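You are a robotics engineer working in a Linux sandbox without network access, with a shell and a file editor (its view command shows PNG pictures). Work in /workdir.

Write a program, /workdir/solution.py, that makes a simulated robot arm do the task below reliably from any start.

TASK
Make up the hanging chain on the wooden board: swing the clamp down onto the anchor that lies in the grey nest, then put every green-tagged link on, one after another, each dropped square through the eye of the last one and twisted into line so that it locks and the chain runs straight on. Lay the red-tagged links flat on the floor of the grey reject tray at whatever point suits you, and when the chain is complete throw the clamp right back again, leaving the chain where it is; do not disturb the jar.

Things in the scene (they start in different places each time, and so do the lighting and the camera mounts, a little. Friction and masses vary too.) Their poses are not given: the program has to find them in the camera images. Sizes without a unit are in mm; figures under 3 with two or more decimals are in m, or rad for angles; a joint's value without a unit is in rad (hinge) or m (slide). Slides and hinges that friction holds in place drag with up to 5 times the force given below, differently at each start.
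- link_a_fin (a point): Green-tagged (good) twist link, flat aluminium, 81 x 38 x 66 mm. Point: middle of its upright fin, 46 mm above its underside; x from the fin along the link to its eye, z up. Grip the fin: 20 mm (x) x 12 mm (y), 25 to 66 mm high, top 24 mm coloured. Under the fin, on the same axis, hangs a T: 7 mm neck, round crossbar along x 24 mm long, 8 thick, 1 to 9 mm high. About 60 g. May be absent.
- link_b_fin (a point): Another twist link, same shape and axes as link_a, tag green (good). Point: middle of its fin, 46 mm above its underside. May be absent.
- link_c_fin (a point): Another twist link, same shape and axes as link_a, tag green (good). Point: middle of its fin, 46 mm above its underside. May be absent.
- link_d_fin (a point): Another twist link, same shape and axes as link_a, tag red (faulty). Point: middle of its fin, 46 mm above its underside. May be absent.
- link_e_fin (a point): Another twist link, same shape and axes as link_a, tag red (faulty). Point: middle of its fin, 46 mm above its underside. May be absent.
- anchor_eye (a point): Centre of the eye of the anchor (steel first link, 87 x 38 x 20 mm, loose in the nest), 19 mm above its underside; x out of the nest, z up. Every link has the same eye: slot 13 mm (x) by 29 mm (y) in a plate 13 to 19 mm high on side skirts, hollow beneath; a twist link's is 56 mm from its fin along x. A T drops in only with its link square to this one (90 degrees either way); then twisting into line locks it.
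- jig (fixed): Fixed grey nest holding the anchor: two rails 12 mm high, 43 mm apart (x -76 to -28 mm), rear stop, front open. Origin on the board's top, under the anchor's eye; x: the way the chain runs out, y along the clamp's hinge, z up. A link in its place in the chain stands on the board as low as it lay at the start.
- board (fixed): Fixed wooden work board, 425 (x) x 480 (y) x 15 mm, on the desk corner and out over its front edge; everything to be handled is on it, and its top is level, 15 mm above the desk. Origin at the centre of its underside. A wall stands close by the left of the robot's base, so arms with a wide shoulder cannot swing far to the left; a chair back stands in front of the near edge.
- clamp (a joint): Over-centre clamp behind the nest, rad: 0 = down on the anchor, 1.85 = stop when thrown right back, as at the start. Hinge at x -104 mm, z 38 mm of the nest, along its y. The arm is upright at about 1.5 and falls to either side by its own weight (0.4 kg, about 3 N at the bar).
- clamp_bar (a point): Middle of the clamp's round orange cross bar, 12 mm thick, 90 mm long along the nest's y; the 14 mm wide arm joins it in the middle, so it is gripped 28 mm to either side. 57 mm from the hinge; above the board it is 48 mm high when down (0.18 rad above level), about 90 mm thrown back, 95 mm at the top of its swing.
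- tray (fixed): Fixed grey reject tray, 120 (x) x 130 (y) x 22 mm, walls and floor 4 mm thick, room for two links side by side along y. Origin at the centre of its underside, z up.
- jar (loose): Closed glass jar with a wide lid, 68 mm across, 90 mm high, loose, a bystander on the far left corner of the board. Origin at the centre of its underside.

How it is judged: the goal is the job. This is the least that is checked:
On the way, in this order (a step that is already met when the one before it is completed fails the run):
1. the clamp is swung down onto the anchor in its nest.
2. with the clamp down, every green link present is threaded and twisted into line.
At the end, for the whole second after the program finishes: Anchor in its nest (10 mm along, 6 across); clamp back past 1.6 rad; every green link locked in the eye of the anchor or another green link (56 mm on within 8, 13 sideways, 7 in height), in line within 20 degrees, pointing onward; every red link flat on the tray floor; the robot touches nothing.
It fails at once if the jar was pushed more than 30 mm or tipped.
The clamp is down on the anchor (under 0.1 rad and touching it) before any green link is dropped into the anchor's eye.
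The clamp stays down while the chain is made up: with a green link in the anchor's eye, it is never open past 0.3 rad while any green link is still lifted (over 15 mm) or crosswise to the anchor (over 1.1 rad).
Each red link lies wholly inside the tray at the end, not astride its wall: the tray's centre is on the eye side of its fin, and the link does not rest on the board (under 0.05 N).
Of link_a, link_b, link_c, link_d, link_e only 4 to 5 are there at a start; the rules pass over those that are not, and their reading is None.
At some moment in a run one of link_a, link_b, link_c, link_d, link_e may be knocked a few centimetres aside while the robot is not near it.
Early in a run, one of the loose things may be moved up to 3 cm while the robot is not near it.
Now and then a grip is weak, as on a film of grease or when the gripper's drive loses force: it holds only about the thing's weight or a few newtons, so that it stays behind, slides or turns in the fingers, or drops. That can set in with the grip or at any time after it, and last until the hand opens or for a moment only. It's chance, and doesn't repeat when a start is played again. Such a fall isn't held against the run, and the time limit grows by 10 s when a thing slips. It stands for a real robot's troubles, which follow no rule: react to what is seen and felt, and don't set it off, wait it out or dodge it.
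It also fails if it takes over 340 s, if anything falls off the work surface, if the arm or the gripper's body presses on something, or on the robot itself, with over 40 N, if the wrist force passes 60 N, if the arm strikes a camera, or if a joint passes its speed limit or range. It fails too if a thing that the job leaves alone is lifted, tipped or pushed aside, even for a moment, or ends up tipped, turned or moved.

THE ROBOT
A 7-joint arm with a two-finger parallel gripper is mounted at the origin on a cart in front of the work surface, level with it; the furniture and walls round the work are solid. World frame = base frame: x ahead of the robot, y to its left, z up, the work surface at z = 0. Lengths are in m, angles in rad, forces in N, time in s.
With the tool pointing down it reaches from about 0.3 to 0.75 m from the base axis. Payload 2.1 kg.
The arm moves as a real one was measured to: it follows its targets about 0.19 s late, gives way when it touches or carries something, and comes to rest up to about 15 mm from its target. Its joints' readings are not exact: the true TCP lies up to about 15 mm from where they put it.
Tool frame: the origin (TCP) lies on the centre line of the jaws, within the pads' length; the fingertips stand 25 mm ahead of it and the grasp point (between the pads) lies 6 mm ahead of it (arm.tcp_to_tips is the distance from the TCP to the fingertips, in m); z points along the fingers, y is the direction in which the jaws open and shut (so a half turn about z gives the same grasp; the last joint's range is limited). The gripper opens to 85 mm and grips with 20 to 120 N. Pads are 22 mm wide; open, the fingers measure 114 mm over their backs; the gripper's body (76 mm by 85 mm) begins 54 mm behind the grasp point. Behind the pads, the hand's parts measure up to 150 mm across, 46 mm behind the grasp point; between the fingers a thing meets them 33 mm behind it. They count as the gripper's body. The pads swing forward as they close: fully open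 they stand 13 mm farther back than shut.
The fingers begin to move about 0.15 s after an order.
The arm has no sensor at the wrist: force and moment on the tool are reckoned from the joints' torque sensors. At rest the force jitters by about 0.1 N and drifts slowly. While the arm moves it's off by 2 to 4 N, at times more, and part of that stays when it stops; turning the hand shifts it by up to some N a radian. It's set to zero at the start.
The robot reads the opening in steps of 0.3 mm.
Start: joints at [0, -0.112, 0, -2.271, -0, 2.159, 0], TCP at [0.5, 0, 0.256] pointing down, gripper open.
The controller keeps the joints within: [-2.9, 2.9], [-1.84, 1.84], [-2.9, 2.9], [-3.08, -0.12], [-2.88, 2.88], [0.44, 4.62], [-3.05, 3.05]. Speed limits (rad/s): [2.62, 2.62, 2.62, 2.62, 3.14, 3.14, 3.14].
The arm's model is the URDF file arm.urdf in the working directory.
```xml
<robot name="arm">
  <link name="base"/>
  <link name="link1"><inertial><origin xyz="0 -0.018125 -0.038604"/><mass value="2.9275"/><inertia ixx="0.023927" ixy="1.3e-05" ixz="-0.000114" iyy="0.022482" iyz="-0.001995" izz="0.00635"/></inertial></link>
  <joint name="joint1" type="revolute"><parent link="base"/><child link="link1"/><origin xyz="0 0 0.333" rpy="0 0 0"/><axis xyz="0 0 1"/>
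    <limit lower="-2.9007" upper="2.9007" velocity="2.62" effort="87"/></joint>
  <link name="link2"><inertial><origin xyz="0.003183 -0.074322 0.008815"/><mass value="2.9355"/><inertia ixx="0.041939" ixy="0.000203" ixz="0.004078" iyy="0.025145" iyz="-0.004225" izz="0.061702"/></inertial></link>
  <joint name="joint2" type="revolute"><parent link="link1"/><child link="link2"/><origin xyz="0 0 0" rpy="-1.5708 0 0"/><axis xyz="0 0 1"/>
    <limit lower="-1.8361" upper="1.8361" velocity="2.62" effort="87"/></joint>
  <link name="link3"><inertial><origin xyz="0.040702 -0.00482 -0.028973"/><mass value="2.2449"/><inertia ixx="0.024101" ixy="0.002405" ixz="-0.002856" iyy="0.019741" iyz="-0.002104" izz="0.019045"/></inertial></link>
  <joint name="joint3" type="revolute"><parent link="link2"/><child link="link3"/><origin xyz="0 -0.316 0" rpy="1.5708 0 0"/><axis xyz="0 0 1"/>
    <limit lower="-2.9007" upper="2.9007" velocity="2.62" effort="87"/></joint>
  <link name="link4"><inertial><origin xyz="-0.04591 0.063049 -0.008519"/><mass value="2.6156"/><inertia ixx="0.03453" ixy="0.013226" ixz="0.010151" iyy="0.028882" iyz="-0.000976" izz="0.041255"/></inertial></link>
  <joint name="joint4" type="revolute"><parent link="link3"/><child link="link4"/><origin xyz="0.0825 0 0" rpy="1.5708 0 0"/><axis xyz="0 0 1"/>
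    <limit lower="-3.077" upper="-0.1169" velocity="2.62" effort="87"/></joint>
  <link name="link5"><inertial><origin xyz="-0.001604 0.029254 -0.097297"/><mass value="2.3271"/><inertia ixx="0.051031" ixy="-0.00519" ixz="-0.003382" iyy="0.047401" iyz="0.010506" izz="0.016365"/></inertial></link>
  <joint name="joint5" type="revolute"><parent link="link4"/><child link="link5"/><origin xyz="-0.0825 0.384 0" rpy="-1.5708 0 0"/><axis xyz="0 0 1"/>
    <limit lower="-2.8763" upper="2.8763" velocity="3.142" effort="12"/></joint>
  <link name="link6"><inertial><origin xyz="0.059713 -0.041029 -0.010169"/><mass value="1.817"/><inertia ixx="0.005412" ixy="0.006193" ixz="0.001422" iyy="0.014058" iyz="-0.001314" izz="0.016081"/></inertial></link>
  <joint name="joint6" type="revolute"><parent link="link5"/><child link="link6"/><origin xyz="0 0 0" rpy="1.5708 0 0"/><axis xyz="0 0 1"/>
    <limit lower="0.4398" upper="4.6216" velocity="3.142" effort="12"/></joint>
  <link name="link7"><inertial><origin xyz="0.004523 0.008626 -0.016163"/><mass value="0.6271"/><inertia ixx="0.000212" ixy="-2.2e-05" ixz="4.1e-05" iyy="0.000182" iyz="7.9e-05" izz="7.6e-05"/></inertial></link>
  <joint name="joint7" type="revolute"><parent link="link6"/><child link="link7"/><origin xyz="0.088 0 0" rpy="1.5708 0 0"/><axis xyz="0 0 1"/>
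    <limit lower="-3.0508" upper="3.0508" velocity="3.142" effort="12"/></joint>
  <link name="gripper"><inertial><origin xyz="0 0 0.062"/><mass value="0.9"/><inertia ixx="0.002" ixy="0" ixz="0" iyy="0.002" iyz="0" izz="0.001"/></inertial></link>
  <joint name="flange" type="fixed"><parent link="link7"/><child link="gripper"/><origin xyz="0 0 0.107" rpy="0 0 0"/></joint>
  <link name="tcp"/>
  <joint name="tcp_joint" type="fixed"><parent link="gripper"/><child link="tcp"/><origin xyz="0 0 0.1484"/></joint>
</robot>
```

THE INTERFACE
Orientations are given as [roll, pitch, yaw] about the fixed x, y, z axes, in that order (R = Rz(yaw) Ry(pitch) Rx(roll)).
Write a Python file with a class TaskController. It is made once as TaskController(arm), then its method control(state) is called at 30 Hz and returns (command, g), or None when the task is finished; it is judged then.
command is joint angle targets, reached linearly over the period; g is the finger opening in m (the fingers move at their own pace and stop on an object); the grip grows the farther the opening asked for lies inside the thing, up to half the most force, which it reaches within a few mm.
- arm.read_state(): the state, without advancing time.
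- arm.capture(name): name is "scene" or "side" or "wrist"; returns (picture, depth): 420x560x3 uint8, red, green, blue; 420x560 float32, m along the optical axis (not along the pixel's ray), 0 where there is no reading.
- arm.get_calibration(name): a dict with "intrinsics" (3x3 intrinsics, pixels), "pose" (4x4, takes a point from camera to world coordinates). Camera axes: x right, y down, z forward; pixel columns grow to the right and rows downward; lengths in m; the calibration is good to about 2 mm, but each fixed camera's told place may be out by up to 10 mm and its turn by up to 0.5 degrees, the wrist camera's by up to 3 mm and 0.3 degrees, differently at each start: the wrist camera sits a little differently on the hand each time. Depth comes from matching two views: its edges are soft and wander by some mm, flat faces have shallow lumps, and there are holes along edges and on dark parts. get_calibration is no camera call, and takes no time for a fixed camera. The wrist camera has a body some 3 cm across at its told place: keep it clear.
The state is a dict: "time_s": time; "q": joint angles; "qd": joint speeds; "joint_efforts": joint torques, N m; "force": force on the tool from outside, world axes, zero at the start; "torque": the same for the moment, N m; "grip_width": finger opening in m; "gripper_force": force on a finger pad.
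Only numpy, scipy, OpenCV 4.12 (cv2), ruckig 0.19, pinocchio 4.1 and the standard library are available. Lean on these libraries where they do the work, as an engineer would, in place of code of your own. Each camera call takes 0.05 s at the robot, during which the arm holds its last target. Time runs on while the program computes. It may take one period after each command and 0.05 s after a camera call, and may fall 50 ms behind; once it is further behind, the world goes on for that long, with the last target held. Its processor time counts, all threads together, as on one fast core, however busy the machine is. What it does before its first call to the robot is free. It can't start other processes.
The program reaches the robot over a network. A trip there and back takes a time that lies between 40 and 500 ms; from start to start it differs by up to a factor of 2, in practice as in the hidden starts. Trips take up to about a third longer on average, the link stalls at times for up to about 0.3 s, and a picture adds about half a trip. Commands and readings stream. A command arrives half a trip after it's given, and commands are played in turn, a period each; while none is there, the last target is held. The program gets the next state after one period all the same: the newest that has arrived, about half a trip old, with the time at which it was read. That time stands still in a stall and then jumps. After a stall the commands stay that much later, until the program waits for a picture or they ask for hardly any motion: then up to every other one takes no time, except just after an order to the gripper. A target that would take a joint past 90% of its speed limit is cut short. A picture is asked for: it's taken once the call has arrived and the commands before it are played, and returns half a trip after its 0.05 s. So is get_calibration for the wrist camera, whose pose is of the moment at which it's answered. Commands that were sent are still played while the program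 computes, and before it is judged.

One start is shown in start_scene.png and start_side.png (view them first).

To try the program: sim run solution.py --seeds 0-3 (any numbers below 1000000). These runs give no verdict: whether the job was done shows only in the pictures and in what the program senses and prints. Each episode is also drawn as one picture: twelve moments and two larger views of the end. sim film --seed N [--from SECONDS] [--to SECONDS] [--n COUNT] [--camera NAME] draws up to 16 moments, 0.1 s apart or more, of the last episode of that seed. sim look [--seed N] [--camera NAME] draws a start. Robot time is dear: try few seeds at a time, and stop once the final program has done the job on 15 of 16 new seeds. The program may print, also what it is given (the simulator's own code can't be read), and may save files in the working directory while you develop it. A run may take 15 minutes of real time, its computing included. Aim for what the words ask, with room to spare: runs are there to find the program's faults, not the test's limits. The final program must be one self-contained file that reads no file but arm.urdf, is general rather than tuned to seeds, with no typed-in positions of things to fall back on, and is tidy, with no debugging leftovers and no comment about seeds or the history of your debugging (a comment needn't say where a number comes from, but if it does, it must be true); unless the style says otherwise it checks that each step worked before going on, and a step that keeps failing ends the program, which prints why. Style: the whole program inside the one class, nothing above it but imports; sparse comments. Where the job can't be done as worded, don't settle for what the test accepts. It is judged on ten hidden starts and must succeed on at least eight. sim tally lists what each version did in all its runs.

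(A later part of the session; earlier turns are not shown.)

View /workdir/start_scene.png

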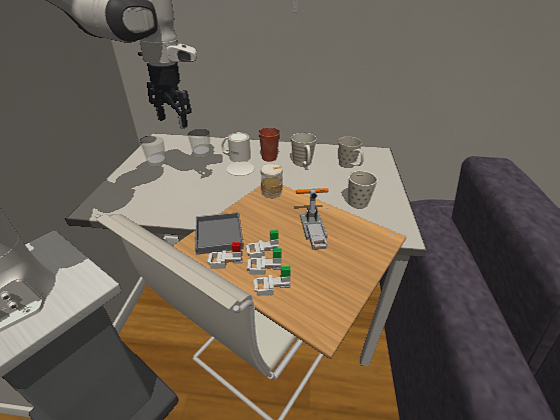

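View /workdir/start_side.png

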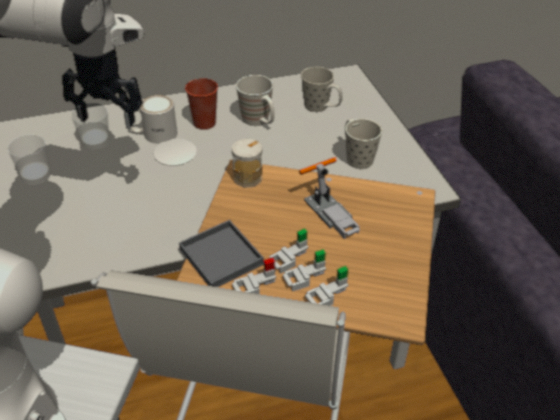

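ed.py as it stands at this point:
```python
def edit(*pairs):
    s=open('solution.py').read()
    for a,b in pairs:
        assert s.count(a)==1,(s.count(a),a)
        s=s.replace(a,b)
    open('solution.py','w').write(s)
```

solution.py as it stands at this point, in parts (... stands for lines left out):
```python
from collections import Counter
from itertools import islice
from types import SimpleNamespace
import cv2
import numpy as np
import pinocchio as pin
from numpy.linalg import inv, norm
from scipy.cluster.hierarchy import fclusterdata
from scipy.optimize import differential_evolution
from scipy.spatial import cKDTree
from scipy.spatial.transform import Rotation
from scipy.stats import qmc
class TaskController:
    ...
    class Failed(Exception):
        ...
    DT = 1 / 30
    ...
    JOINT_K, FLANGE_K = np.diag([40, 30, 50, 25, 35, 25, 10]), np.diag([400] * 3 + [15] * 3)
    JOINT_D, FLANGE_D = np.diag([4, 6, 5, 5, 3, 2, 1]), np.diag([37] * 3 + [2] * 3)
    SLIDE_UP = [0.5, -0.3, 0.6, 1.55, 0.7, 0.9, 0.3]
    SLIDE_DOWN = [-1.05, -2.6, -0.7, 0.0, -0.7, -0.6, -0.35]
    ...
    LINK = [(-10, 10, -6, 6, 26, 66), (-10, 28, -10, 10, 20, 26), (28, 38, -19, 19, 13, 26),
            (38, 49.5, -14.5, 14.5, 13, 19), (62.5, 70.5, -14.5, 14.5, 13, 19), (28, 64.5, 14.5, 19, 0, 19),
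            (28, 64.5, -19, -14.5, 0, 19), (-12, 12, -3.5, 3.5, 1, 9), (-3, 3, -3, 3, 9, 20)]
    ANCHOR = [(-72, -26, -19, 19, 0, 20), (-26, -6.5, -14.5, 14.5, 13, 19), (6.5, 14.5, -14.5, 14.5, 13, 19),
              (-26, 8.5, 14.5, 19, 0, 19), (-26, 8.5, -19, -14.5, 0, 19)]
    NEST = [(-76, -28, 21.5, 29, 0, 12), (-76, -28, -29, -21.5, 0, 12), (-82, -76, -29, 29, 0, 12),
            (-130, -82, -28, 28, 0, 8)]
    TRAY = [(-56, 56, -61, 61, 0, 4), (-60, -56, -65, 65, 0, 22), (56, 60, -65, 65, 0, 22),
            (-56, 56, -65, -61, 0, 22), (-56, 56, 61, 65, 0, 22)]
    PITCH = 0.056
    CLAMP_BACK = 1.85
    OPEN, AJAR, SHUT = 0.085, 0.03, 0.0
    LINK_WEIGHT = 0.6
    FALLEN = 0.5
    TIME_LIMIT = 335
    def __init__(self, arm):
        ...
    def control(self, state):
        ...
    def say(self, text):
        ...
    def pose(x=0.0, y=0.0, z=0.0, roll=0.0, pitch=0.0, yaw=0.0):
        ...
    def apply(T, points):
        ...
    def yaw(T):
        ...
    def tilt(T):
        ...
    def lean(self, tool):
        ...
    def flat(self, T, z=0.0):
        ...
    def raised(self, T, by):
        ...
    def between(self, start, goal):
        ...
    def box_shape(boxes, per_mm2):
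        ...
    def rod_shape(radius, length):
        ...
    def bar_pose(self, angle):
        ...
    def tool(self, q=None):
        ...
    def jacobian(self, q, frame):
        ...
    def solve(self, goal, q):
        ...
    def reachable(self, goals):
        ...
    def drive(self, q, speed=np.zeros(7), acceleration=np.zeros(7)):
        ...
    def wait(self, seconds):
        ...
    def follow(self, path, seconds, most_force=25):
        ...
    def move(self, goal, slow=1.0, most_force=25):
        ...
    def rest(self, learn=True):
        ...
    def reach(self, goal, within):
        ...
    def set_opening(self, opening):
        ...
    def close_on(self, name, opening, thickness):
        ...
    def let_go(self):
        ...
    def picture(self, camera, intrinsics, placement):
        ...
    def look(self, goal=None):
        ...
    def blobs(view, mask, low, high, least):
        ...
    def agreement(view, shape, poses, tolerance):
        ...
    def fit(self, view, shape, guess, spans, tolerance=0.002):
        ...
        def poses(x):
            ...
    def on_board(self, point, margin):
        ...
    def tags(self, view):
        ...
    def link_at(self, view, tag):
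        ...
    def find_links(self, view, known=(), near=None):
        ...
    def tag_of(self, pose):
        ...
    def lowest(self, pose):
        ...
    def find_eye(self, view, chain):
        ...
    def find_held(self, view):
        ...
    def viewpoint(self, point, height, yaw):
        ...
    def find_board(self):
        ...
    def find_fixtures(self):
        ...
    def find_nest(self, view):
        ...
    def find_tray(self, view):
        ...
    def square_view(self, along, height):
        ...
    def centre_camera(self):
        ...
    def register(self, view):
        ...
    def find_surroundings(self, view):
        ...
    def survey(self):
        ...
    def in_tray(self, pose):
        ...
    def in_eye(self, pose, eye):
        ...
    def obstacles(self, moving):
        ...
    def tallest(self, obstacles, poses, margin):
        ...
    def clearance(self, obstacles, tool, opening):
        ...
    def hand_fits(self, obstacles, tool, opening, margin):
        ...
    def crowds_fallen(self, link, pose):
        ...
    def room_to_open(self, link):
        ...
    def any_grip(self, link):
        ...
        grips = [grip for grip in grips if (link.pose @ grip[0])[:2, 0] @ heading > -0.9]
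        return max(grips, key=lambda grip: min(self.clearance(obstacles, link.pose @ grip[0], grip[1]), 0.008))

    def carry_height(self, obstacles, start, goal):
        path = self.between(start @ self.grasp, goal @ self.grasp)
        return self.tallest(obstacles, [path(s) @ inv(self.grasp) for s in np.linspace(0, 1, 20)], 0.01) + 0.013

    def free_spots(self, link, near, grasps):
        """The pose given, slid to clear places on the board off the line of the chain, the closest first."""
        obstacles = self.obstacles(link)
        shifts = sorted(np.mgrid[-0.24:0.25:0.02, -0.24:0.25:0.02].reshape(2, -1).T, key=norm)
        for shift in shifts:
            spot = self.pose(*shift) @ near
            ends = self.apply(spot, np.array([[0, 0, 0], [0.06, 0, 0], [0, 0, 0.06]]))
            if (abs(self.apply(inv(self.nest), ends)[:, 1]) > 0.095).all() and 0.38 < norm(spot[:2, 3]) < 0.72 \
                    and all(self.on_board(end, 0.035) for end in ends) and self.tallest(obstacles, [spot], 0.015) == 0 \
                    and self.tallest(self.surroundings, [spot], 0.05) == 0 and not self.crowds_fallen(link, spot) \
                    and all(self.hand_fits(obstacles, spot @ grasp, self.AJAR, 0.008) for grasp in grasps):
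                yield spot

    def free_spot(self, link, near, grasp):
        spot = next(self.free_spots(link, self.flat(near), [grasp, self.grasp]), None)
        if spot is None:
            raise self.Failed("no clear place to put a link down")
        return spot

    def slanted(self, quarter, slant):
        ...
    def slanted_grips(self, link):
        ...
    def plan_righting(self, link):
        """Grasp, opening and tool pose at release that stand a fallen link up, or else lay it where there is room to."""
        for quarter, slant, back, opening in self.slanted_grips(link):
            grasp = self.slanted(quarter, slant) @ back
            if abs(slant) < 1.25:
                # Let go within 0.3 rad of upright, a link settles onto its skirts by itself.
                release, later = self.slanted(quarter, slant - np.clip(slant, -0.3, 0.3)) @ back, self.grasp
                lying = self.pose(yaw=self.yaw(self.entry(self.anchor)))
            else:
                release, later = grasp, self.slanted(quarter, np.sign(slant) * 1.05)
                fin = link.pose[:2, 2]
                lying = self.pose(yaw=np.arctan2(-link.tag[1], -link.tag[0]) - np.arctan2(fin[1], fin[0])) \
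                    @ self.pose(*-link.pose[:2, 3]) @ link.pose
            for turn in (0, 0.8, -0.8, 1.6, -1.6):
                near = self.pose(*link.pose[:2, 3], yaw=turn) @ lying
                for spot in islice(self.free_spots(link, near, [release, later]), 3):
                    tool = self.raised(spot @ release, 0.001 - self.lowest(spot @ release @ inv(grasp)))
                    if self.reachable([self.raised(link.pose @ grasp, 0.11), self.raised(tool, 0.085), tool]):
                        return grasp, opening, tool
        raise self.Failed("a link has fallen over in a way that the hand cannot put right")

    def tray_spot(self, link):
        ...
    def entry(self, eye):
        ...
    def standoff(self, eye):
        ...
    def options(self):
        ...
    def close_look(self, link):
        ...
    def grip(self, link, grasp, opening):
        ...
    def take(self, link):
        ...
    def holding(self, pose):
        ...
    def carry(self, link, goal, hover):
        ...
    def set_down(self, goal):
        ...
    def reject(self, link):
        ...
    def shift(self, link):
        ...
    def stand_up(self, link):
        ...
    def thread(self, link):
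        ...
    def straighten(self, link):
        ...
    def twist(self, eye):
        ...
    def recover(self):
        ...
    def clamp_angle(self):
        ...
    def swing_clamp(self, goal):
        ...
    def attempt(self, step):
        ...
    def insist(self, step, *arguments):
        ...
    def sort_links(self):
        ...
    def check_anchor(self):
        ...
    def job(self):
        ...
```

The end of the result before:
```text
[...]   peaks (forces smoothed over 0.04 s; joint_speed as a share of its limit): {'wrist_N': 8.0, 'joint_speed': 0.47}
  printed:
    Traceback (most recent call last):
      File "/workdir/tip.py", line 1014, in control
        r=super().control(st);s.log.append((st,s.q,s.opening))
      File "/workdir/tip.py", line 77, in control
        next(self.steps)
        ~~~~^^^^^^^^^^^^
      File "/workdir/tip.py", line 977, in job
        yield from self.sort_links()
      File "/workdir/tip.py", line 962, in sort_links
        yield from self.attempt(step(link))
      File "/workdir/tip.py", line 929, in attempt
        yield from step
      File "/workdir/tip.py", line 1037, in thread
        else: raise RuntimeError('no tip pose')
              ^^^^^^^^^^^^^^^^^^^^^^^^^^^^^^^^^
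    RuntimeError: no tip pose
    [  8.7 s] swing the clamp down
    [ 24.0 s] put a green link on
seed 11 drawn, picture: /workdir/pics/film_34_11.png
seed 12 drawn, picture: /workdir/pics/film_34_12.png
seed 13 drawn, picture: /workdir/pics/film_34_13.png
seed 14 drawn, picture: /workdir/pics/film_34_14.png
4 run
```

```bash
cd /workdir; sed -i 's/T=g@inv(G)/T=g@G/' mkdev.py; wc -l solution.py; cat >> off3.py <<'E'
s.links=[l for l in ALL if l is not L];link=[l for l in s.links if l.colour=='green'][0];ok=0
for _ in range(60):
    a,b,k=r.uniform(-.9,1.2),r.choice([-1,1]),r.choice([-1.25,1.25])
    G=s.slanted(b,-.45);g=s.entry(s.anchor@s.pose(r.uniform(.09,.14),.0))@s.pose(z=.026,yaw=a,roll=k);T=g@G
    ok+=bool(s.lean(T)<.9 and s.reachable([link.pose@G,s.raised(T,.1),T]) and s.clearance(s.obstacles(link),T,.034)>.004 and s.tallest(s.obstacles(link),[g],.008)==0)
print('tip poses',ok);S=s.surroundings;print(S[(S[:,0]>.29)&(S[:,0]<.6)&(S[:,1]<-.2)].round(2))
E
OMP_NUM_THREADS=1 python3 off3.py | grep -v pick
```

```text
985 solution.py
21346773 True [('green', 214), ('green', 204), ('green', 179), ('red', 156), ('red', 149)]
21346773 True [('green', 250), ('green', 212), ('green', 62), ('red', 190), ('red', 185)]
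19156582 True [('green', 177), ('green', 146), ('red', 215), ('red', 150)]
20582404 True [('green', 157), ('green', 150), ('green', 149), ('red', 159)]
21357772 True [('green', 201), ('green', 200), ('green', 152), ('red', 181), ('red', 159)]
19190124 True [('green', 194), ('green', 171), ('green', 152), ('red', 209)]
[ 0.44 -0.53] [ 0.5 -0.9] FAIL 3.7 [(1, -1.5, 44, 142, True), (1, -1.1, 53, 199, False), (3, 1.1, 53, 194, False), (3, 1.5, 44, 142, True)]
[ 0.45 -0.47] [ 0.6 -0.8] FAIL 0.0 [(1, -1.5, 1, 146, True), (1, -1.1, 1, 137, False), (3, 1.1, 1, 137, False), (3, 1.5, 1, 146, True)]
[ 0.47 -0.51] [ 0.2 -1. ] FAIL 5.6 [(1, -1.5, 35, 151, True), (1, -1.1, 33, 181, False), (3, 1.1, 33, 181, False), (3, 1.5, 35, 151, True)]
[ 0.52 -0.57] [0.8 0.6] FAIL 3.2 [(1, 1.1, 0, 36, False), (1, 1.5, 11, 113, True), (3, -1.5, 11, 113, True), (3, -1.1, 0, 36, False)]
[ 0.49 -0.5 ] [ 0.2 -1. ] FAIL 3.9 [(1, -1.5, 26, 169, True), (1, -1.1, 22, 181, False), (3, 1.1, 22, 181, False), (3, 1.5, 26, 169, True)]
[ 0.47 -0.53] [-0.1  1. ] FAIL 4.0 [(1, 1.1, 0, 108, True), (1, 1.5, 7, 133, True), (3, -1.5, 7, 133, True), (3, -1.1, 0, 108, True)]
[ 0.49 -0.37] [-0. -1.] FAIL 0.0 [(1, -1.5, 0, 144, True), (1, -1.1, 0, 166, True), (3, 1.1, 0, 166, True), (3, 1.5, 0, 144, True)]
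[ 0.47 -0.57] [-0.2 -1. ] FAIL 2.4 [(1, -1.5, 97, 166, True), (1, -1.1, 107, 184, False), (3, 1.1, 107, 184, False), (3, 1.5, 97, 166, True)]
[ 0.47 -0.48] [ 0.3 -0.9] FAIL 4.8 [(1, -1.5, 9, 152, True), (1, -1.1, 7, 183, False), (3, 1.1, 7, 183, False), (3, 1.5, 9, 152, True)]
tip poses 12
[]
```

```bash
cd /workdir; python3 - <<'E'
from ed import edit
edit(('''near, grasps):
        """The pose given, slid to clear places on the board off the line of the chain, the closest first."""''','''near, grasps, lane):
        """The pose given, slid to clear places on the board outside the chain's lane, the closest first."""'''),
("[:, 1]) > 0.095)","[:, 1]) >= lane)"),
("[grasp, self.grasp]), None","[grasp, self.grasp], 0.095), None"),
("[release, later]), 3)","[release, later], 0), 0, 12, 3)"))
E
OMP_NUM_THREADS=1 python3 off3.py | grep FAIL; python3 mkdev.py; sim run tip.py --seeds 11-14
```

```text
[ 0.45 -0.47] [ 0.6 -0.8] FAIL 0.0 [(1, -1.5, 1, 146, True), (1, -1.1, 1, 137, False), (3, 1.1, 1, 137, False), (3, 1.5, 1, 146, True)]
[ 0.49 -0.37] [-0. -1.] FAIL 0.0 [(1, -1.5, 0, 144, True), (1, -1.1, 0, 166, True), (3, 1.1, 0, 166, True), (3, 1.5, 0, 144, True)]
seed 11: ran (100.63 s, 2.53 s of it while the program computed)
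  peaks (forces smoothed over 0.04 s; joint_speed as a share of its limit): {'wrist_N': 6.72, 'joint_speed': 0.47}
  printed:
    [  9.6 s] swing the clamp down
    [ 26.1 s] put a green link on
    [ 28.9 s] TIP -0.57 -1.25
    [ 47.5 s] stand a fallen link up
    [ 72.8 s] stand a fallen link up
    [ 98.5 s] giving up: TEST OVER: all upright
    d/run_22166260 lag 0.34 [ 0.55 -0.35  0.61  1.56  0.82  0.8   0.26] [-1.19 -2.62 -1.05  0.25 -0.77 -0.57 -0.32] [ -82.6   17.3 -116.6]
    anchor [-1.5  0.6  0. ] [ 0.   0.  -0.8]
seed 12: ran (64.1 s, 1.78 s of it while the program computed)
  peaks (forces smoothed over 0.04 s; joint_speed as a share of its limit): {'wrist_N': 5.77, 'joint_speed': 0.5}
  printed:
    [  8.7 s] swing the clamp down
    [ 23.7 s] put a green link on
    [ 26.3 s] TIP 0.06 1.25
    [ 41.4 s] stand a fallen link up
    [ 62.1 s] giving up: TEST OVER: all upright
    d/run_22105357 lag 0.25 [ 0.53 -0.16  0.35  1.54  0.67  0.89  0.31] [-1.2  -2.58 -0.8   0.11 -0.81 -0.57 -0.32] [ -79.    15.5 -116.6]
    anchor [-1.1 -0.3  0. ] [ 0.   0.  -1.1]
seed 13: ran (67.77 s, 1.69 s of it while the program computed)
  peaks (forces smoothed over 0.04 s; joint_speed as a share of its limit): {'wrist_N': 6.15, 'joint_speed': 0.48}
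  printed:
    [  9.4 s] swing the clamp down
    [ 25.7 s] put a green link on
    [ 28.4 s] TIP -0.16 1.25
    [ 43.9 s] stand a fallen link up
    [ 65.6 s] giving up: TEST OVER: all upright
    d/run_22112930 lag 0.32 [ 0.41 -0.24  0.41  1.47  0.62  0.82  0.32] [-1.17 -2.39 -0.7   0.15 -0.76 -0.57 -0.32] [ -80.    17.7 -116.6]
    anchor [-2.3  2.   0. ] [ 0.   0.  -0.4]
seed 14: ran (65.95 s, 1.68 s of it while the program computed)
  peaks (forces smoothed over 0.04 s; joint_speed as a share of its limit): {'wrist_N': 7.86, 'joint_speed': 0.5}
  printed:
    [  8.7 s] swing the clamp down
    [ 24.1 s] put a green link on
    [ 26.7 s] TIP -0.27 1.25
    [ 42.2 s] stand a fallen link up
    [ 63.9 s] giving up: TEST OVER: all upright
    d/run_22105378 lag 0.27 [ 0.53 -0.27  0.48  1.67  0.67  0.97  0.31] [-1.12 -2.6  -1.09  0.13 -0.79 -0.57 -0.32] [ -81.5   16.4 -116.6]
    anchor [ 0.9 -0.6  0. ] [ 0.   0.  -0.3]
seed 11 drawn, picture: /workdir/pics/film_38_11.png
seed 12 drawn, picture: /workdir/pics/film_38_12.png
seed 13 drawn, picture: /workdir/pics/film_38_13.png
seed 14 drawn, picture: /workdir/pics/film_38_14.png
4 run
```

View /workdir/pics/film_38_11.png

```bash
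cd /workdir; sed -n 395,985p solution.py | cut -c1-135 | head -330; awk 'length>125' solution.py | wc -l
```

```bash
cd /workdir; sed -n 725,985p solution.py
```

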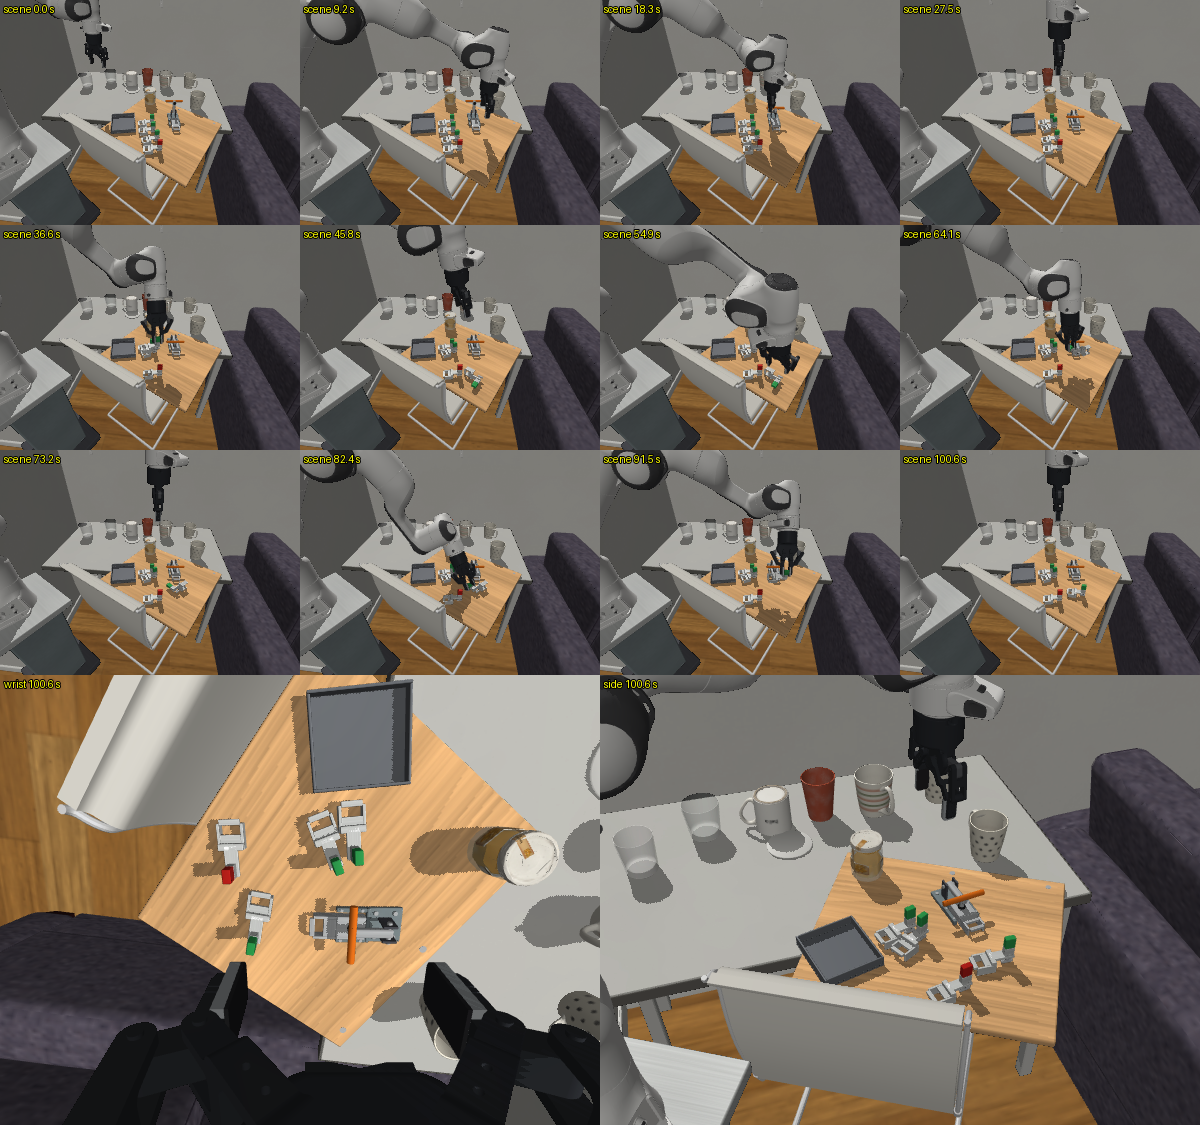

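```text
        guesses[:, :3, 3] = tag.mean(0) + 0.007 * ray / norm(ray) - 0.054 * guesses[:, :3, 2]
        lowest = (guesses[:, 2, :3] @ self.link_shape[:150, :3].T).min(1) + guesses[:, 2, 3]
        guesses = guesses[(lowest > -0.008) & (lowest < 0.025)]
        ranking = np.argsort(-self.agreement(view, self.link_shape[:250], guesses, 0.007))
        rough = [self.fit(view, self.link_shape, guess, [0.01] * 3 + [0.35] * 3, 0.004) for guess in guesses[ranking[:4]]]
        guess, _ = max(rough + [(pose, score)], key=lambda result: result[1])
        other, other_score = self.fit(view, self.link_shape, guess, [0.003] * 3 + [0.1] * 3)
        return (other, other_score) if other_score > score + 0.04 else (pose, score)

    def find_links(self, view, known=(), near=None):
        """Adds the links in view to those known; with near, only those whose tag is about that point."""
        links = list(known)
        for colour, tag in self.tags(view):
            centre = np.median(tag, axis=0)
            if any(norm(centre - link.tag) < 0.016 and colour == link.colour for link in links):
                continue
            if near is None or norm(centre - near) < 0.05:
                pose, score = self.link_at(view, tag)
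                if score > 0.25 and all(norm(self.tag_of(pose) - link.tag) > 0.011 for link in links):
                    links.append(SimpleNamespace(colour=colour, pose=pose, tag=self.tag_of(pose)))
        return links

    def tag_of(self, pose):
        return self.apply(pose, np.array([0, 0, 0.054]))

    def lowest(self, pose):
        return self.apply(pose, self.link_shape[:, :3])[:, 2].min()

    def find_eye(self, view, chain):
        """The free eye at the end of the chain, as a pose on the board."""
        shape, guess = (self.link_shape, chain[-1].pose) if chain else (self.anchor_shape, self.anchor)
        pose, score = self.fit(view, shape, self.flat(guess), [0.01, 0.01, 0.002, 0, 0, 0.15])
        if score < 0.2:
            raise self.Failed("the end of the chain is not where it was")
        return self.flat(pose) @ self.pose(self.PITCH if chain else 0)

    def find_held(self, view):
        """Measures how the link sits in the fingers; fails if it has slid or turned far."""
        tool = self.tool()
        spans = [0.004, 0.004, 0.005, 0.03, 0.1, 0.04]
        pose, score = self.fit(view, self.link_shape, tool @ self.held, spans)
        if score < 0.45:
            guesses = [tool @ self.pose(z=drop, pitch=turn) @ inv(self.grasp)
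                       for drop in np.arange(-0.003, 0.03, 0.003) for turn in np.arange(-0.4, 1.2, 0.05)]
            guess = guesses[np.argmax(self.agreement(view, self.link_shape[:600], guesses, 0.005))]
            guess, _ = self.fit(view, self.link_shape, guess, [0.015, 0.004, 0.012, 0, 0.25, 0], 0.004)
            pose, score = max((pose, score), self.fit(view, self.link_shape, guess, spans), key=lambda result: result[1])
        if score < 0.2:
            raise self.Failed("cannot make out the link in the fingers")
        self.held = inv(tool) @ pose
        shift = self.held @ self.grasp
        if self.tilt(shift) > 0.15 or norm(shift[:3, 3]) > 0.011:
            raise self.Failed("the link slid or turned in the fingers")

    # ---- finding things

    def viewpoint(self, point, height, yaw):
        """Tool pose at which the wrist camera has this point in the middle of what the fingers leave open."""
        ahead = 0.12 * (height - point[2] - self.mount[2, 3])
        return self.pose(point[0], point[1], height, np.pi, 0, yaw) @ self.pose(-self.mount[0, 3] - ahead, -self.mount[1, 3])

    def find_board(self):
        calibration = self.arm.get_calibration("wrist")
        self.intrinsics = np.array(calibration["intrinsics"])
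        self.mount = inv(self.tool()) @ self.base @ calibration["pose"]
        views, started = [], self.arm.read_state()["time_s"]
        for camera in ("side", "scene"):
            calibration = self.arm.get_calibration(camera)
            views.append(self.picture(camera, np.array(calibration["intrinsics"]), lambda: self.base @ calibration["pose"]))
        self.lag = np.clip((self.arm.read_state()["time_s"] - started) / 3, 0.05, 0.7) + 0.05
        wood = [blob for view in views for blob in self.blobs(view, view.wood, -0.025, 0.025, 3000)[:1]]
        if not wood:
            raise self.Failed("cannot see the board")
        (x0, y0), (x1, y1) = np.percentile(np.vstack(wood)[:, :2], [0.5, 99.5], axis=0)
        self.board = np.float32([[x0, y0], [x1, y0], [x1, y1], [x0, y1]])
        yield

    def find_fixtures(self):
        centre = np.r_[self.board.mean(0), 0]
        self.nest = self.tray = None
        for turn, shift in ((0, -0.05), (0, 0.04), (0.9, -0.05), (-0.9, -0.05)):
            goal = self.viewpoint(centre, 0.33, np.arctan2(centre[1], centre[0]) + turn) @ self.pose(shift)
            view = yield from self.look(goal)
            self.nest = self.find_nest(view) if self.nest is None else self.nest
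            self.tray = self.find_tray(view) if self.tray is None else self.tray
            if self.nest is not None and self.tray is not None:
                break
        else:
            raise self.Failed("cannot find the nest and the tray")
        # Links are put on from the side of the chain that the tray is on.
        self.side = np.sign((inv(self.nest) @ self.tray)[1, 3])

    def find_nest(self, view):
        for bar in self.blobs(view, view.orange, 0.08, 0.105, 80):
            centre = bar.mean(0)
            axis = np.linalg.svd(bar[:, :2] - centre[:2], full_matrices=False)[2][0]
            if abs(np.ptp(bar[:, :2] @ axis) - 0.09) < 0.02:
                shape = np.random.default_rng(0).permutation(np.vstack([self.nest_shape, self.anchor_shape[::2]]))
                guesses = [self.pose(*centre[:2], yaw=np.arctan2(axis[1], axis[0]) + turn)
                           @ self.pose(-self.bar_pose(self.CLAMP_BACK)[0, 3]) for turn in (np.pi / 2, -np.pi / 2)]
                fits = [self.fit(view, shape, guess, [0.012, 0.015, 0, 0, 0, 0.15], 0.004) for guess in guesses]
                pose, score = max(fits, key=lambda result: result[1])
                if score > 0.3:
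                    return pose
        return None

    def find_tray(self, view):
        for floor in self.blobs(view, view.grey, 0.001, 0.009, 1500):
            (x, y), _, degrees = cv2.minAreaRect(np.float32(floor[:, :2]))
            fits = [self.fit(view, self.tray_shape, self.pose(x, y, yaw=np.radians(degrees + turn)),
                             [0.02, 0.02, 0, 0, 0, 0.2], 0.003) for turn in (0, 90)]
            pose, score = max(fits, key=lambda result: result[1])
            if score > 0.5:
                return pose
        return None

    def square_view(self, along, height):
        """Tool pose over the line of the chain, the jaws opening along it."""
        return self.nest @ self.pose(along, -0.02 * self.side, height, np.pi, 0, -self.side * np.pi / 2)

    def centre_camera(self):
        """Corrects the camera's place on the hand: the anchor must not seem to move when the hand turns."""
        goal, sightings = self.square_view(0, 0.13), []
        for turn in (np.pi / 2 * self.side, 0):
            view = yield from self.look(goal @ self.pose(yaw=turn))
            rough, _ = self.fit(view, self.anchor_shape, self.nest, [0.02, 0.012, 0, 0, 0, 0.15], 0.004)
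            anchor, score = self.fit(view, self.anchor_shape, rough, [0.003, 0.003, 0.002, 0, 0, 0.05])
            if score < 0.3:
                raise self.Failed("cannot make out the anchor in the nest")
            sightings.append((self.tool()[:2, :2], anchor[:2, 3]))
        (axes_a, place_a), (axes_b, place_b) = sightings
        offset = np.linalg.solve(axes_a - axes_b, place_b - place_a)
        if norm(offset) > 0.009:
            raise self.Failed("the two views of the anchor disagree")
        nest, _ = self.fit(view, self.nest_shape, self.nest, [0.01, 0.01, 0, 0, 0, 0.1])
        self.mount = self.pose(*offset) @ self.mount
        self.nest, self.anchor = (self.pose(*axes_b @ offset) @ self.flat(T) for T in (nest, anchor))

    def register(self, view):
        """Shifts a distant view onto the nest as seen from close by, since the arm's error grows with the height."""
        nest, score = self.fit(view, self.nest_shape, self.nest, [0.02, 0.02, 0, 0, 0, 0], 0.003)
        if score > 0.25:
            shift = (self.nest - nest)[:3, 3]
            view.pose, view.points = self.pose(*shift) @ view.pose, view.points + shift
        tray, score = self.fit(view, self.tray_shape, self.tray, [0.02, 0.02, 0, 0, 0, 0.04], 0.003)
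        if score > 0.5:
            self.tray = tray

    def find_surroundings(self, view):
        """Points on whatever is taller than a link: the jar, the chair and the things on the desk."""
        smooth = cv2.morphologyEx(view.depth, cv2.MORPH_GRADIENT, np.ones((3, 3), np.uint8)) < 0.02
        tall = view.points[::4, ::4][(smooth & (abs(view.points[..., 2] - 0.15) < 0.072))[::4, ::4]]
        return tall[cKDTree([link.tag for link in self.links]).query(tall)[0] > 0.07]

    def survey(self):
        """Finds every link from above, and sorts them into the chain, the rejected and the loose."""
        centre = self.apply(self.nest, np.array([0.03, (inv(self.nest) @ self.tray)[1, 3] / 2, 0]))
        goal = self.viewpoint(centre, 0.35, self.yaw(self.square_view(0, 0)))
        self.opening, links = self.OPEN, []
        for step in (self.pose(), self.pose(0.09, 0, 0.06), self.pose(-0.09, 0, 0.06), self.pose(z=0.04, yaw=self.side)):
            view = yield from self.look(goal @ step)
            self.register(view)
            links = self.find_links(view, links)
            counts = Counter(link.colour for link in links)
            if len(links) >= max(4, len(list(self.tags(view)))) and not self.counts - counts:
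                break
        if len(links) < 4 or self.counts - counts:
            raise self.Failed("cannot find all the links")
        self.counts, self.links, self.chain = self.counts or counts, links, []
        self.surroundings = self.find_surroundings(view)
        self.rejected = [link for link in links if link.colour == "red" and self.in_tray(link.pose)]
        self.loose = [link for link in links if link.colour == "green" or not self.in_tray(link.pose)]
        eye = self.anchor
        while threaded := [link for link in self.loose if link.colour == "green" and self.in_eye(link.pose, eye)]:
            self.chain.append(threaded[0])
            self.loose = [link for link in self.loose if link is not threaded[0]]
            eye = threaded[0].pose @ self.pose(self.PITCH)

    def in_tray(self, pose):
        points = self.apply(inv(self.tray) @ pose, self.link_shape[:300, :3])
        return self.tilt(pose) < 0.1 and pose[2, 3] < 0.008 and (abs(points[:, :2]) < [0.06, 0.065]).all() \
            and (inv(pose) @ self.tray)[0, 3] > 0.005

    def in_eye(self, pose, eye):
        x, y, _ = (inv(eye) @ pose)[:3, 3]
        return abs(x) < 0.008 and abs(y) < 0.013 and pose[2, 3] < 0.006 and self.tilt(pose) < 0.12

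    # ---- planning

    def obstacles(self, moving):
        """Surface points of everything on the board but the link that is to move."""
        things = [(self.tray, self.tray_shape), (self.nest, self.nest_shape[:400]), (self.anchor, self.anchor_shape[:500]),
                  (self.nest @ self.bar_pose(0), self.bar_shape)]
        things += [(link.pose, self.link_shape[:500]) for link in self.links if link is not moving]
        points = np.vstack([self.apply(pose, shape[:, :3]) for pose, shape in things])
        return points[points[:, 2] > 0.0055]

    def tallest(self, obstacles, poses, margin):
        """Height of the tallest obstacle within the margin of a link's outline at these poses."""
        outline = np.vstack([self.apply(pose, self.link_shape[:250, :3])[:, :2] for pose in poses])
        distance, _ = cKDTree(outline).query(obstacles[:, :2], distance_upper_bound=margin)
        return obstacles[distance < margin, 2].max(initial=0)

    def clearance(self, obstacles, tool, opening):
        """Distance from the fingers, their linkage, the hand, the wrist and the camera to the nearest obstacle."""
        backs = opening / 2 + 0.0145
        centres = np.array([[0, 0, 0.005], [0, 0, -0.022], [0, 0, -0.055], [0, 0, -0.1], [0, 0, -0.23],
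                            self.mount[:3, 3]])
        halves = np.array([[0.011, backs, 0.02], [0.02, backs + 0.015, 0.01], [0.02, 0.075, 0.025],
                           [0.038, 0.043, 0.052], [0.09, 0.09, 0.08], [0.02, 0.02, 0.02]])
        return norm(np.maximum(abs(self.apply(inv(tool), obstacles)[:, None] - centres) - halves, 0), axis=2).min(initial=1)

    def hand_fits(self, obstacles, tool, opening, margin):
        return self.clearance(obstacles, tool, opening) > margin and self.clearance(self.surroundings, tool, opening) > 0.03

    def crowds_fallen(self, link, pose):
        return any(other is not link and self.tilt(other.pose) > self.FALLEN and norm(other.tag - self.tag_of(pose)) < 0.12
                   for other in self.links)

    def room_to_open(self, link):
        """The widest opening that the neighbours leave room for in the usual grasp, or None."""
        obstacles = self.obstacles(link)
        for opening in (self.AJAR, 0.025, 0.02):
            if self.clearance(obstacles, link.pose @ self.grasp, opening) > 0.003:
                return opening
        return None

    def any_grip(self, link):
        """The grasp and opening with the most room, be it on the fin's sides or on its ends."""
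        obstacles, heading = self.obstacles(link), link.pose[:2, 3] / norm(link.pose[:2, 3])
        grips = [(self.grasp @ self.pose(x), 0.02) for x in (0, -0.007, 0.007)]
        grips += [(self.grasp @ self.pose(z=-0.005, yaw=turn), 0.03) for turn in (np.pi / 2, -np.pi / 2)]
        grips = [grip for grip in grips if (link.pose @ grip[0])[:2, 0] @ heading > -0.9]
        return max(grips, key=lambda grip: min(self.clearance(obstacles, link.pose @ grip[0], grip[1]), 0.008))

    def carry_height(self, obstacles, start, goal):
        path = self.between(start @ self.grasp, goal @ self.grasp)
        return self.tallest(obstacles, [path(s) @ inv(self.grasp) for s in np.linspace(0, 1, 20)], 0.01) + 0.013

    def free_spots(self, link, near, grasps, lane):
        """The pose given, slid to clear places on the board outside the chain's lane, the closest first."""
        obstacles = self.obstacles(link)
        shifts = sorted(np.mgrid[-0.24:0.25:0.02, -0.24:0.25:0.02].reshape(2, -1).T, key=norm)
        for shift in shifts:
            spot = self.pose(*shift) @ near
            ends = self.apply(spot, np.array([[0, 0, 0], [0.06, 0, 0], [0, 0, 0.06]]))
            if (abs(self.apply(inv(self.nest), ends)[:, 1]) >= lane).all() and 0.38 < norm(spot[:2, 3]) < 0.72 \
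                    and all(self.on_board(end, 0.035) for end in ends) and self.tallest(obstacles, [spot], 0.015) == 0 \
                    and self.tallest(self.surroundings, [spot], 0.05) == 0 and not self.crowds_fallen(link, spot) \
                    and all(self.hand_fits(obstacles, spot @ grasp, self.AJAR, 0.008) for grasp in grasps):
                yield spot

    def free_spot(self, link, near, grasp):
        spot = next(self.free_spots(link, self.flat(near), [grasp, self.grasp], 0.095), None)
        if spot is None:
            raise self.Failed("no clear place to put a link down")
        return spot

    def slanted(self, quarter, slant):
        """A grasp on the fin's sides or ends, swung about the line between the pads."""
        return self.pose(z=0.053, pitch=np.pi, yaw=quarter * np.pi / 2) @ self.pose(pitch=slant) @ self.pose(z=-0.01)

    def slanted_grips(self, link):
        """The ways the hand can get at a fallen link, those that share the lean best between its two ends first."""
        obstacles = self.obstacles(link)
        tips = np.array([[x, y, 0.025] for x in (-0.011, 0.011) for y in (-0.025, 0.025)])
        ways = [(self.lean(link.pose @ self.slanted(quarter, slant)), quarter, slant)
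                for quarter in range(4) for slant in np.linspace(-1.8, 1.8, 25)]
        for lean, quarter, slant in sorted(ways, key=lambda way: max(way[0], abs(way[2]) - 0.3)):
            tool, opening = link.pose @ self.slanted(quarter, slant), 0.032 if quarter % 2 else 0.025
            back = self.pose(z=min(self.apply(tool, tips)[:, 2].min() - 0.004, 0) / max(np.cos(lean), 0.1))
            if lean < 0.85 and back[2, 3] > -0.012 and self.hand_fits(obstacles, tool @ back, opening, 0.002) \
                    and self.reachable([self.raised(tool, 0.11), tool @ self.pose(z=-0.05), tool]):
                yield quarter, slant, back, opening

    def plan_righting(self, link):
        """Grasp, opening and tool pose at release that stand a fallen link up, or else lay it where there is room to."""
        for quarter, slant, back, opening in self.slanted_grips(link):
            grasp = self.slanted(quarter, slant) @ back
            if abs(slant) < 1.25:
                # Let go within 0.3 rad of upright, a link settles onto its skirts by itself.
                release, later = self.slanted(quarter, slant - np.clip(slant, -0.3, 0.3)) @ back, self.grasp
                lying = self.pose(yaw=self.yaw(self.entry(self.anchor)))
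            else:
                release, later = grasp, self.slanted(quarter, np.sign(slant) * 1.05)
                fin = link.pose[:2, 2]
                lying = self.pose(yaw=np.arctan2(-link.tag[1], -link.tag[0]) - np.arctan2(fin[1], fin[0])) \
                    @ self.pose(*-link.pose[:2, 3]) @ link.pose
            for turn in (0, 0.8, -0.8, 1.6, -1.6):
                near = self.pose(*link.pose[:2, 3], yaw=turn) @ lying
                for spot in islice(self.free_spots(link, near, [release, later], 0), 0, 12, 3):
                    tool = self.raised(spot @ release, 0.001 - self.lowest(spot @ release @ inv(grasp)))
                    if self.reachable([self.raised(link.pose @ grasp, 0.11), self.raised(tool, 0.085), tool]):
                        return grasp, opening, tool
        raise self.Failed("a link has fallen over in a way that the hand cannot put right")

    def tray_spot(self, link):
        """The place in the tray that is farthest from any link already there."""
        ways = [self.tray @ self.pose(yaw=turn) for turn in (0, np.pi)]
        tray = min(ways, key=lambda T: T[:2, 0] @ T[:2, 3])
        spots = [tray @ self.pose(-0.029, y, 0.004) for y in (-0.028, 0.028)]
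        if self.rejected:
            return max(spots, key=lambda T: norm(self.tag_of(T) - self.rejected[0].tag))
        return max(spots, key=lambda T: norm(self.tag_of(T) - link.tag))

    def entry(self, eye):
        """A link standing square in this eye."""
        return eye @ self.pose(yaw=self.side * np.pi / 2)

    def standoff(self, eye):
        """A link beside this eye, where it does not hide the eye from the camera."""
        return self.entry(eye @ self.pose(0.036))

    def options(self):
        """What can be done next, as (name, step, link), the move that needs the least lift first."""
        for link in self.chain:
            if abs(self.yaw(inv(self.anchor) @ link.pose)) > 0.2:
                return [("straighten a link", self.straighten, link)]
        eye = self.flat(self.chain[-1].pose) @ self.pose(self.PITCH) if self.chain else self.anchor
        sweep = [eye @ self.pose(yaw=self.side * turn) for turn in np.linspace(0, np.pi / 2, 8)]
        in_the_way = [link for link in self.loose
                      if self.tallest(points := self.apply(link.pose, self.link_shape[:500, :3]), sweep, 0.006) > 0
                      or self.tallest(points, [self.standoff(eye)], 0.006) > 0.03]
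        options = []
        for link in self.loose:
            if self.tilt(link.pose) > self.FALLEN:
                cost, goal, name, step = 2, link.pose, "stand a fallen link up", self.stand_up
            elif self.room_to_open(link) is None:
                cost, goal, name, step = 1, link.pose, "move a link clear of its neighbour", self.shift
            elif link.colour == "red":
1
```

```text
                cost, goal, name, step = 0.001, self.tray_spot(link), "lay a red link in the tray", self.reject
            elif all(other is link for other in in_the_way):
                cost, goal, name, step = 0, self.standoff(eye), "put a green link on", self.thread
            elif any(other is link for other in in_the_way):
                cost, goal, name, step = 1, link.pose, "move a link out of the way", self.shift
            elif self.crowds_fallen(link, link.pose):
                cost, goal, name, step = 3, link.pose, "make room round a fallen link", self.shift
            else:
                continue
            cost += self.carry_height(self.obstacles(link), self.flat(link.pose), self.flat(goal))
            options.append((cost, name, step, link))
        return [option[1:] for option in sorted(options, key=lambda option: option[0])]

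    # ---- handling

    def close_look(self, link):
        """Looks down on a link, and updates its pose and its neighbours'."""
        if self.tilt(link.pose) < self.FALLEN:
            self.opening, goal = self.AJAR, self.flat(link.pose, 0.075) @ self.grasp @ self.pose(0.025)
        else:
            self.opening, goal = self.OPEN, self.viewpoint(link.tag, 0.17, np.arctan2(link.tag[1], link.tag[0]))
        view = yield from self.look(goal)
        seen = self.find_links(view, near=link.tag)
        for known in self.links:
            matches = [other for other in seen if other.colour == known.colour and norm(other.tag - known.tag) < 0.015]
            if matches:
                match = min(matches, key=lambda other: norm(other.tag - known.tag))
                known.pose, known.tag = match.pose, match.tag
            elif known is link:
                raise self.Failed("the link is no longer where it was")

    def grip(self, link, grasp, opening):
        self.opening, self.carried = opening, link
        goal = link.pose @ grasp
        yield from self.reach(goal @ self.pose(z=-0.04), 0.0015)
        yield from self.move(goal, most_force=15)
        yield from self.rest(learn=False)
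        if norm((self.tool() - goal)[:3, 3]) > 0.007:
            raise self.Failed("the fingers did not get down beside the fin")
        yield from self.close_on("fin", self.SHUT, abs(grasp[:2, 1]) @ [0.02, 0.012])
        self.held = inv(grasp)

    def take(self, link):
        yield from self.close_look(link)
        yield from self.grip(link, self.grasp, self.room_to_open(link) or 0.019)

    def holding(self, pose):
        """Tool pose that puts the held link at this pose."""
        return pose @ inv(self.held)

    def carry(self, link, goal, hover):
        """Picks a link up and brings it over the goal, just high enough to clear what is on the way."""
        yield from self.take(link)
        obstacles = self.obstacles(link)
        height = max(self.carry_height(obstacles, self.flat(link.pose), goal), link.pose[2, 3] + 0.02, hover)
        self.find_held((yield from self.look(self.holding(self.flat(link.pose, height)))))
        # The fin is midway between the jaws, so a sideways offset is the camera's.
        centring = self.pose(y=-0.6 * self.tag_of(self.held)[1])
        self.mount, self.held = centring @ self.mount, centring @ self.held
        yield from self.move(self.holding(self.flat(goal, height)))
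        hover = max(hover, self.carry_height(obstacles, goal, goal))
        if height > hover + 0.012:
            yield from self.move(self.holding(self.flat(goal, hover)))
        yield from self.rest()
        view = yield from self.look()
        self.find_held(view)
        return view

    def set_down(self, goal):
        yield from self.move(self.holding(goal), slow=1.2)
        yield from self.rest(learn=False)
        yield from self.let_go()

    def reject(self, link):
        view = yield from self.carry(link, self.tray_spot(link), 0.035)
        tray, score = self.fit(view, self.tray_shape, self.tray, [0.015, 0.015, 0, 0, 0, 0.06])
        if score > 0.3:
            self.tray = tray
        spot = self.tray_spot(link)
        yield from self.reach(self.holding(self.flat(spot, (self.tool() @ self.held)[2, 3])), 0.004)
        yield from self.set_down(spot)

    def shift(self, link):
        yield from self.close_look(link)
        grasp, opening = self.any_grip(link)
        spot = self.free_spot(link, link.pose, grasp)
        yield from self.grip(link, grasp, opening)
        height = self.carry_height(self.obstacles(link), self.flat(link.pose), spot)
        for pose in (link.pose, spot):
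            yield from self.move(self.holding(self.flat(pose, height)))
        yield from self.set_down(spot)

    def stand_up(self, link):
        yield from self.close_look(link)
        grasp, opening, release = self.plan_righting(link)
        above = self.raised(link.pose @ grasp, 0.11)
        yield from self.move(above)
        yield from self.grip(link, grasp, opening)
        yield from self.move(above)
        yield from self.move(self.raised(release, 0.085))
        yield from self.set_down(release @ self.held)
        now = self.tool(self.q)
        yield from self.move(self.pose(now[0, 3], now[1, 3], 0.17, np.pi, 0, self.yaw(now)))

    def thread(self, link):
        eye = self.flat(self.chain[-1].pose) @ self.pose(self.PITCH) if self.chain else self.anchor
        view = yield from self.carry(link, self.standoff(eye), 0.032)
        for _ in range(3):
            eye = self.find_eye(view, self.chain)
            yield from self.reach(self.holding(self.flat(self.entry(eye), 0.026)), 0.0008)
            yield from self.move(self.holding(self.flat(self.entry(eye), 0.007)), slow=1.5)
            yield from self.rest(learn=False)
            self.find_held((yield from self.look()))
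            if (self.tool() @ self.held)[2, 3] < 0.012:
                break
            self.say("the T did not drop in")
            yield from self.move(self.raised(self.tool(), 0.015))
            view = yield from self.look(self.holding(self.flat(self.standoff(eye), 0.035)))
            self.find_held(view)
        else:
            raise self.Failed("the T does not go through the eye")
        yield from self.move(self.holding(self.flat(self.entry(eye), 0.001)))
        yield from self.rest(learn=False)
        if (self.tool() @ self.held)[2, 3] > 0.004:
            raise self.Failed("the link does not go right down")
        yield from self.twist(eye)

    def straighten(self, link):
        yield from self.take(link)
        self.find_held((yield from self.look()))
        yield from self.twist(self.tool() @ self.held)

    def twist(self, eye):
        goal = self.pose(*eye[:2, 3], yaw=self.yaw(self.anchor))
        turn = self.between(self.tool(self.q) @ self.held @ self.grasp, self.raised(goal, 0.001) @ self.grasp)
        yield from self.follow(lambda s: self.holding(turn(s) @ inv(self.grasp)), 2.4)
        yield from self.set_down(goal)

    def recover(self):
        """Stops, stands any link still in the fingers on the board, and takes the hand clear."""
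        self.direction = np.zeros(7)
        self.drive(self.q)
        yield from self.rest(learn=False)
        if self.held is not None:
            now = self.tool() @ self.held
            if now[2, 3] > 0.012:
                obstacles = self.obstacles(self.carried)
                spot = self.flat(now)
                if self.tallest(obstacles, [spot], 0.004) > 0:
                    spot = self.free_spot(self.carried, now, self.grasp)
                    height = self.carry_height(obstacles, self.flat(now), spot)
                    above = self.raised(self.tool(), max(height - self.lowest(now), 0))
                    yield from self.move(above)
                    yield from self.move(self.pose(*(spot - now)[:2, 3]) @ above)
                if self.in_tray(spot):
                    spot = self.flat(spot, 0.004)
                goal = self.holding(spot)
                if self.lean(goal) > 0.35:
                    axis = np.cross(goal[:3, 2], [0, 0, -1])
                    goal[:3, :3] = pin.exp3(axis / norm(axis) * (self.lean(goal) - 0.35)) @ goal[:3, :3]
                yield from self.move(self.raised(goal, 0.002), slow=1.5)
                yield from self.rest(learn=False)
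        yield from self.let_go()

    def clamp_angle(self):
        self.opening = self.OPEN
        view = yield from self.look(self.square_view(-0.07, 0.17) @ self.pose(-0.01))
        angles = np.arange(-0.2, 2.0, 0.01)
        scores = self.agreement(view, self.bar_shape, [self.nest @ self.bar_pose(a) for a in angles], 0.004)
        guess = self.nest @ self.bar_pose(angles[np.argmax(scores)])
        bar, score = self.fit(view, self.bar_shape, guess, [0.008, 0.008, 0.008, 0, 0, 0])
        if score < 0.2:
            raise self.Failed("cannot see the clamp's bar")
        x, _, z = (inv(self.nest) @ bar)[:3, 3]
        return np.arctan2(z - 0.038, x + 0.104) - 0.18, bar

    def swing_clamp(self, goal):
        start, bar = yield from self.clamp_angle()
        slack = 0.1 if goal else 0.06
        if abs(start - goal) < slack:
            return
        nest = bar @ inv(self.bar_pose(start))
        hand = self.pose(0, 0.028 * self.side, 0.006, np.pi, 0, -self.side * np.pi / 2)
        self.opening = 0.04
        yield from self.reach(self.raised(bar @ hand, 0.04), 0.003)
        yield from self.move(bar @ hand, most_force=15)
        yield from self.rest(learn=False)
        yield from self.close_on("clamp's bar", 0.0105, 0.012)
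        yield from self.follow(lambda s: nest @ self.bar_pose(start + s * (goal - start)) @ hand, 3.0, 35)
        # The bar drags between the pads and the arm gives way, so it is pressed home at the end.
        if goal:
            yield from self.set_opening(0.015)
        yield from self.move(nest @ self.bar_pose(goal + (0.14 if goal else -0.05)) @ hand)
        yield from self.rest(learn=False)
        yield from self.let_go()
        angle, _ = yield from self.clamp_angle()
        if abs(angle - goal) > slack:
            raise self.Failed(f"the clamp stands at {angle:.2f} rad")

    # ---- the job

    def attempt(self, step):
        """Runs a step; if it fails, makes the hand free again and returns why."""
        try:
            yield from step
            return None
        except self.Failed as why:
            reason = str(why)
        self.say(reason)
        for _ in range(2):
            try:
                yield from self.recover()
                break
            except self.Failed as why:
                self.say(f"while recovering: {why}")
                self.held = None
        return reason

    def insist(self, step, *arguments):
        for _ in range(4):
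            reason = yield from self.attempt(step(*arguments))
            if reason is None:
                return
        raise self.Failed(reason)

    def sort_links(self):
        tries = Counter()
        while True:
            yield from self.insist(self.survey)
            options, stage = self.options(), (len(self.chain), len(self.rejected))
            if not options:
                return
            name, step, link = min(options, key=lambda option: tries[option[0], stage] // 2)
            tries[name, stage] += 1
            if tries[name, stage] > 5:
                raise self.Failed(f"five tries to {name} came to nothing")
            self.say(name)
            yield from self.attempt(step(link))

    def check_anchor(self):
        view = yield from self.look(self.square_view(-0.04, 0.17))
        nest, _ = self.fit(view, self.nest_shape, self.nest, [0.008, 0.008, 0, 0, 0, 0])
        anchor, _ = self.fit(view, self.anchor_shape, self.anchor, [0.025, 0.01, 0, 0, 0, 0.1])
        if (abs((inv(nest) @ anchor)[:2, 3]) > [0.01, 0.006]).any():
            raise self.Failed("the anchor has left its nest")

    def job(self):
        for step in (self.find_board, self.find_fixtures, self.centre_camera):
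            yield from self.insist(step)
        for _ in range(3):
            self.say("swing the clamp down")
            yield from self.insist(self.swing_clamp, 0)
            yield from self.sort_links()
            self.say("throw the clamp back")
            yield from self.insist(self.swing_clamp, self.CLAMP_BACK)
            yield from self.insist(self.survey)
            if not self.options():
                yield from self.check_anchor()
                self.say(f"done: {len(self.chain)} green on the chain, {len(self.rejected)} red in the tray")
                return
        raise self.Failed("the links do not stay in place")
```

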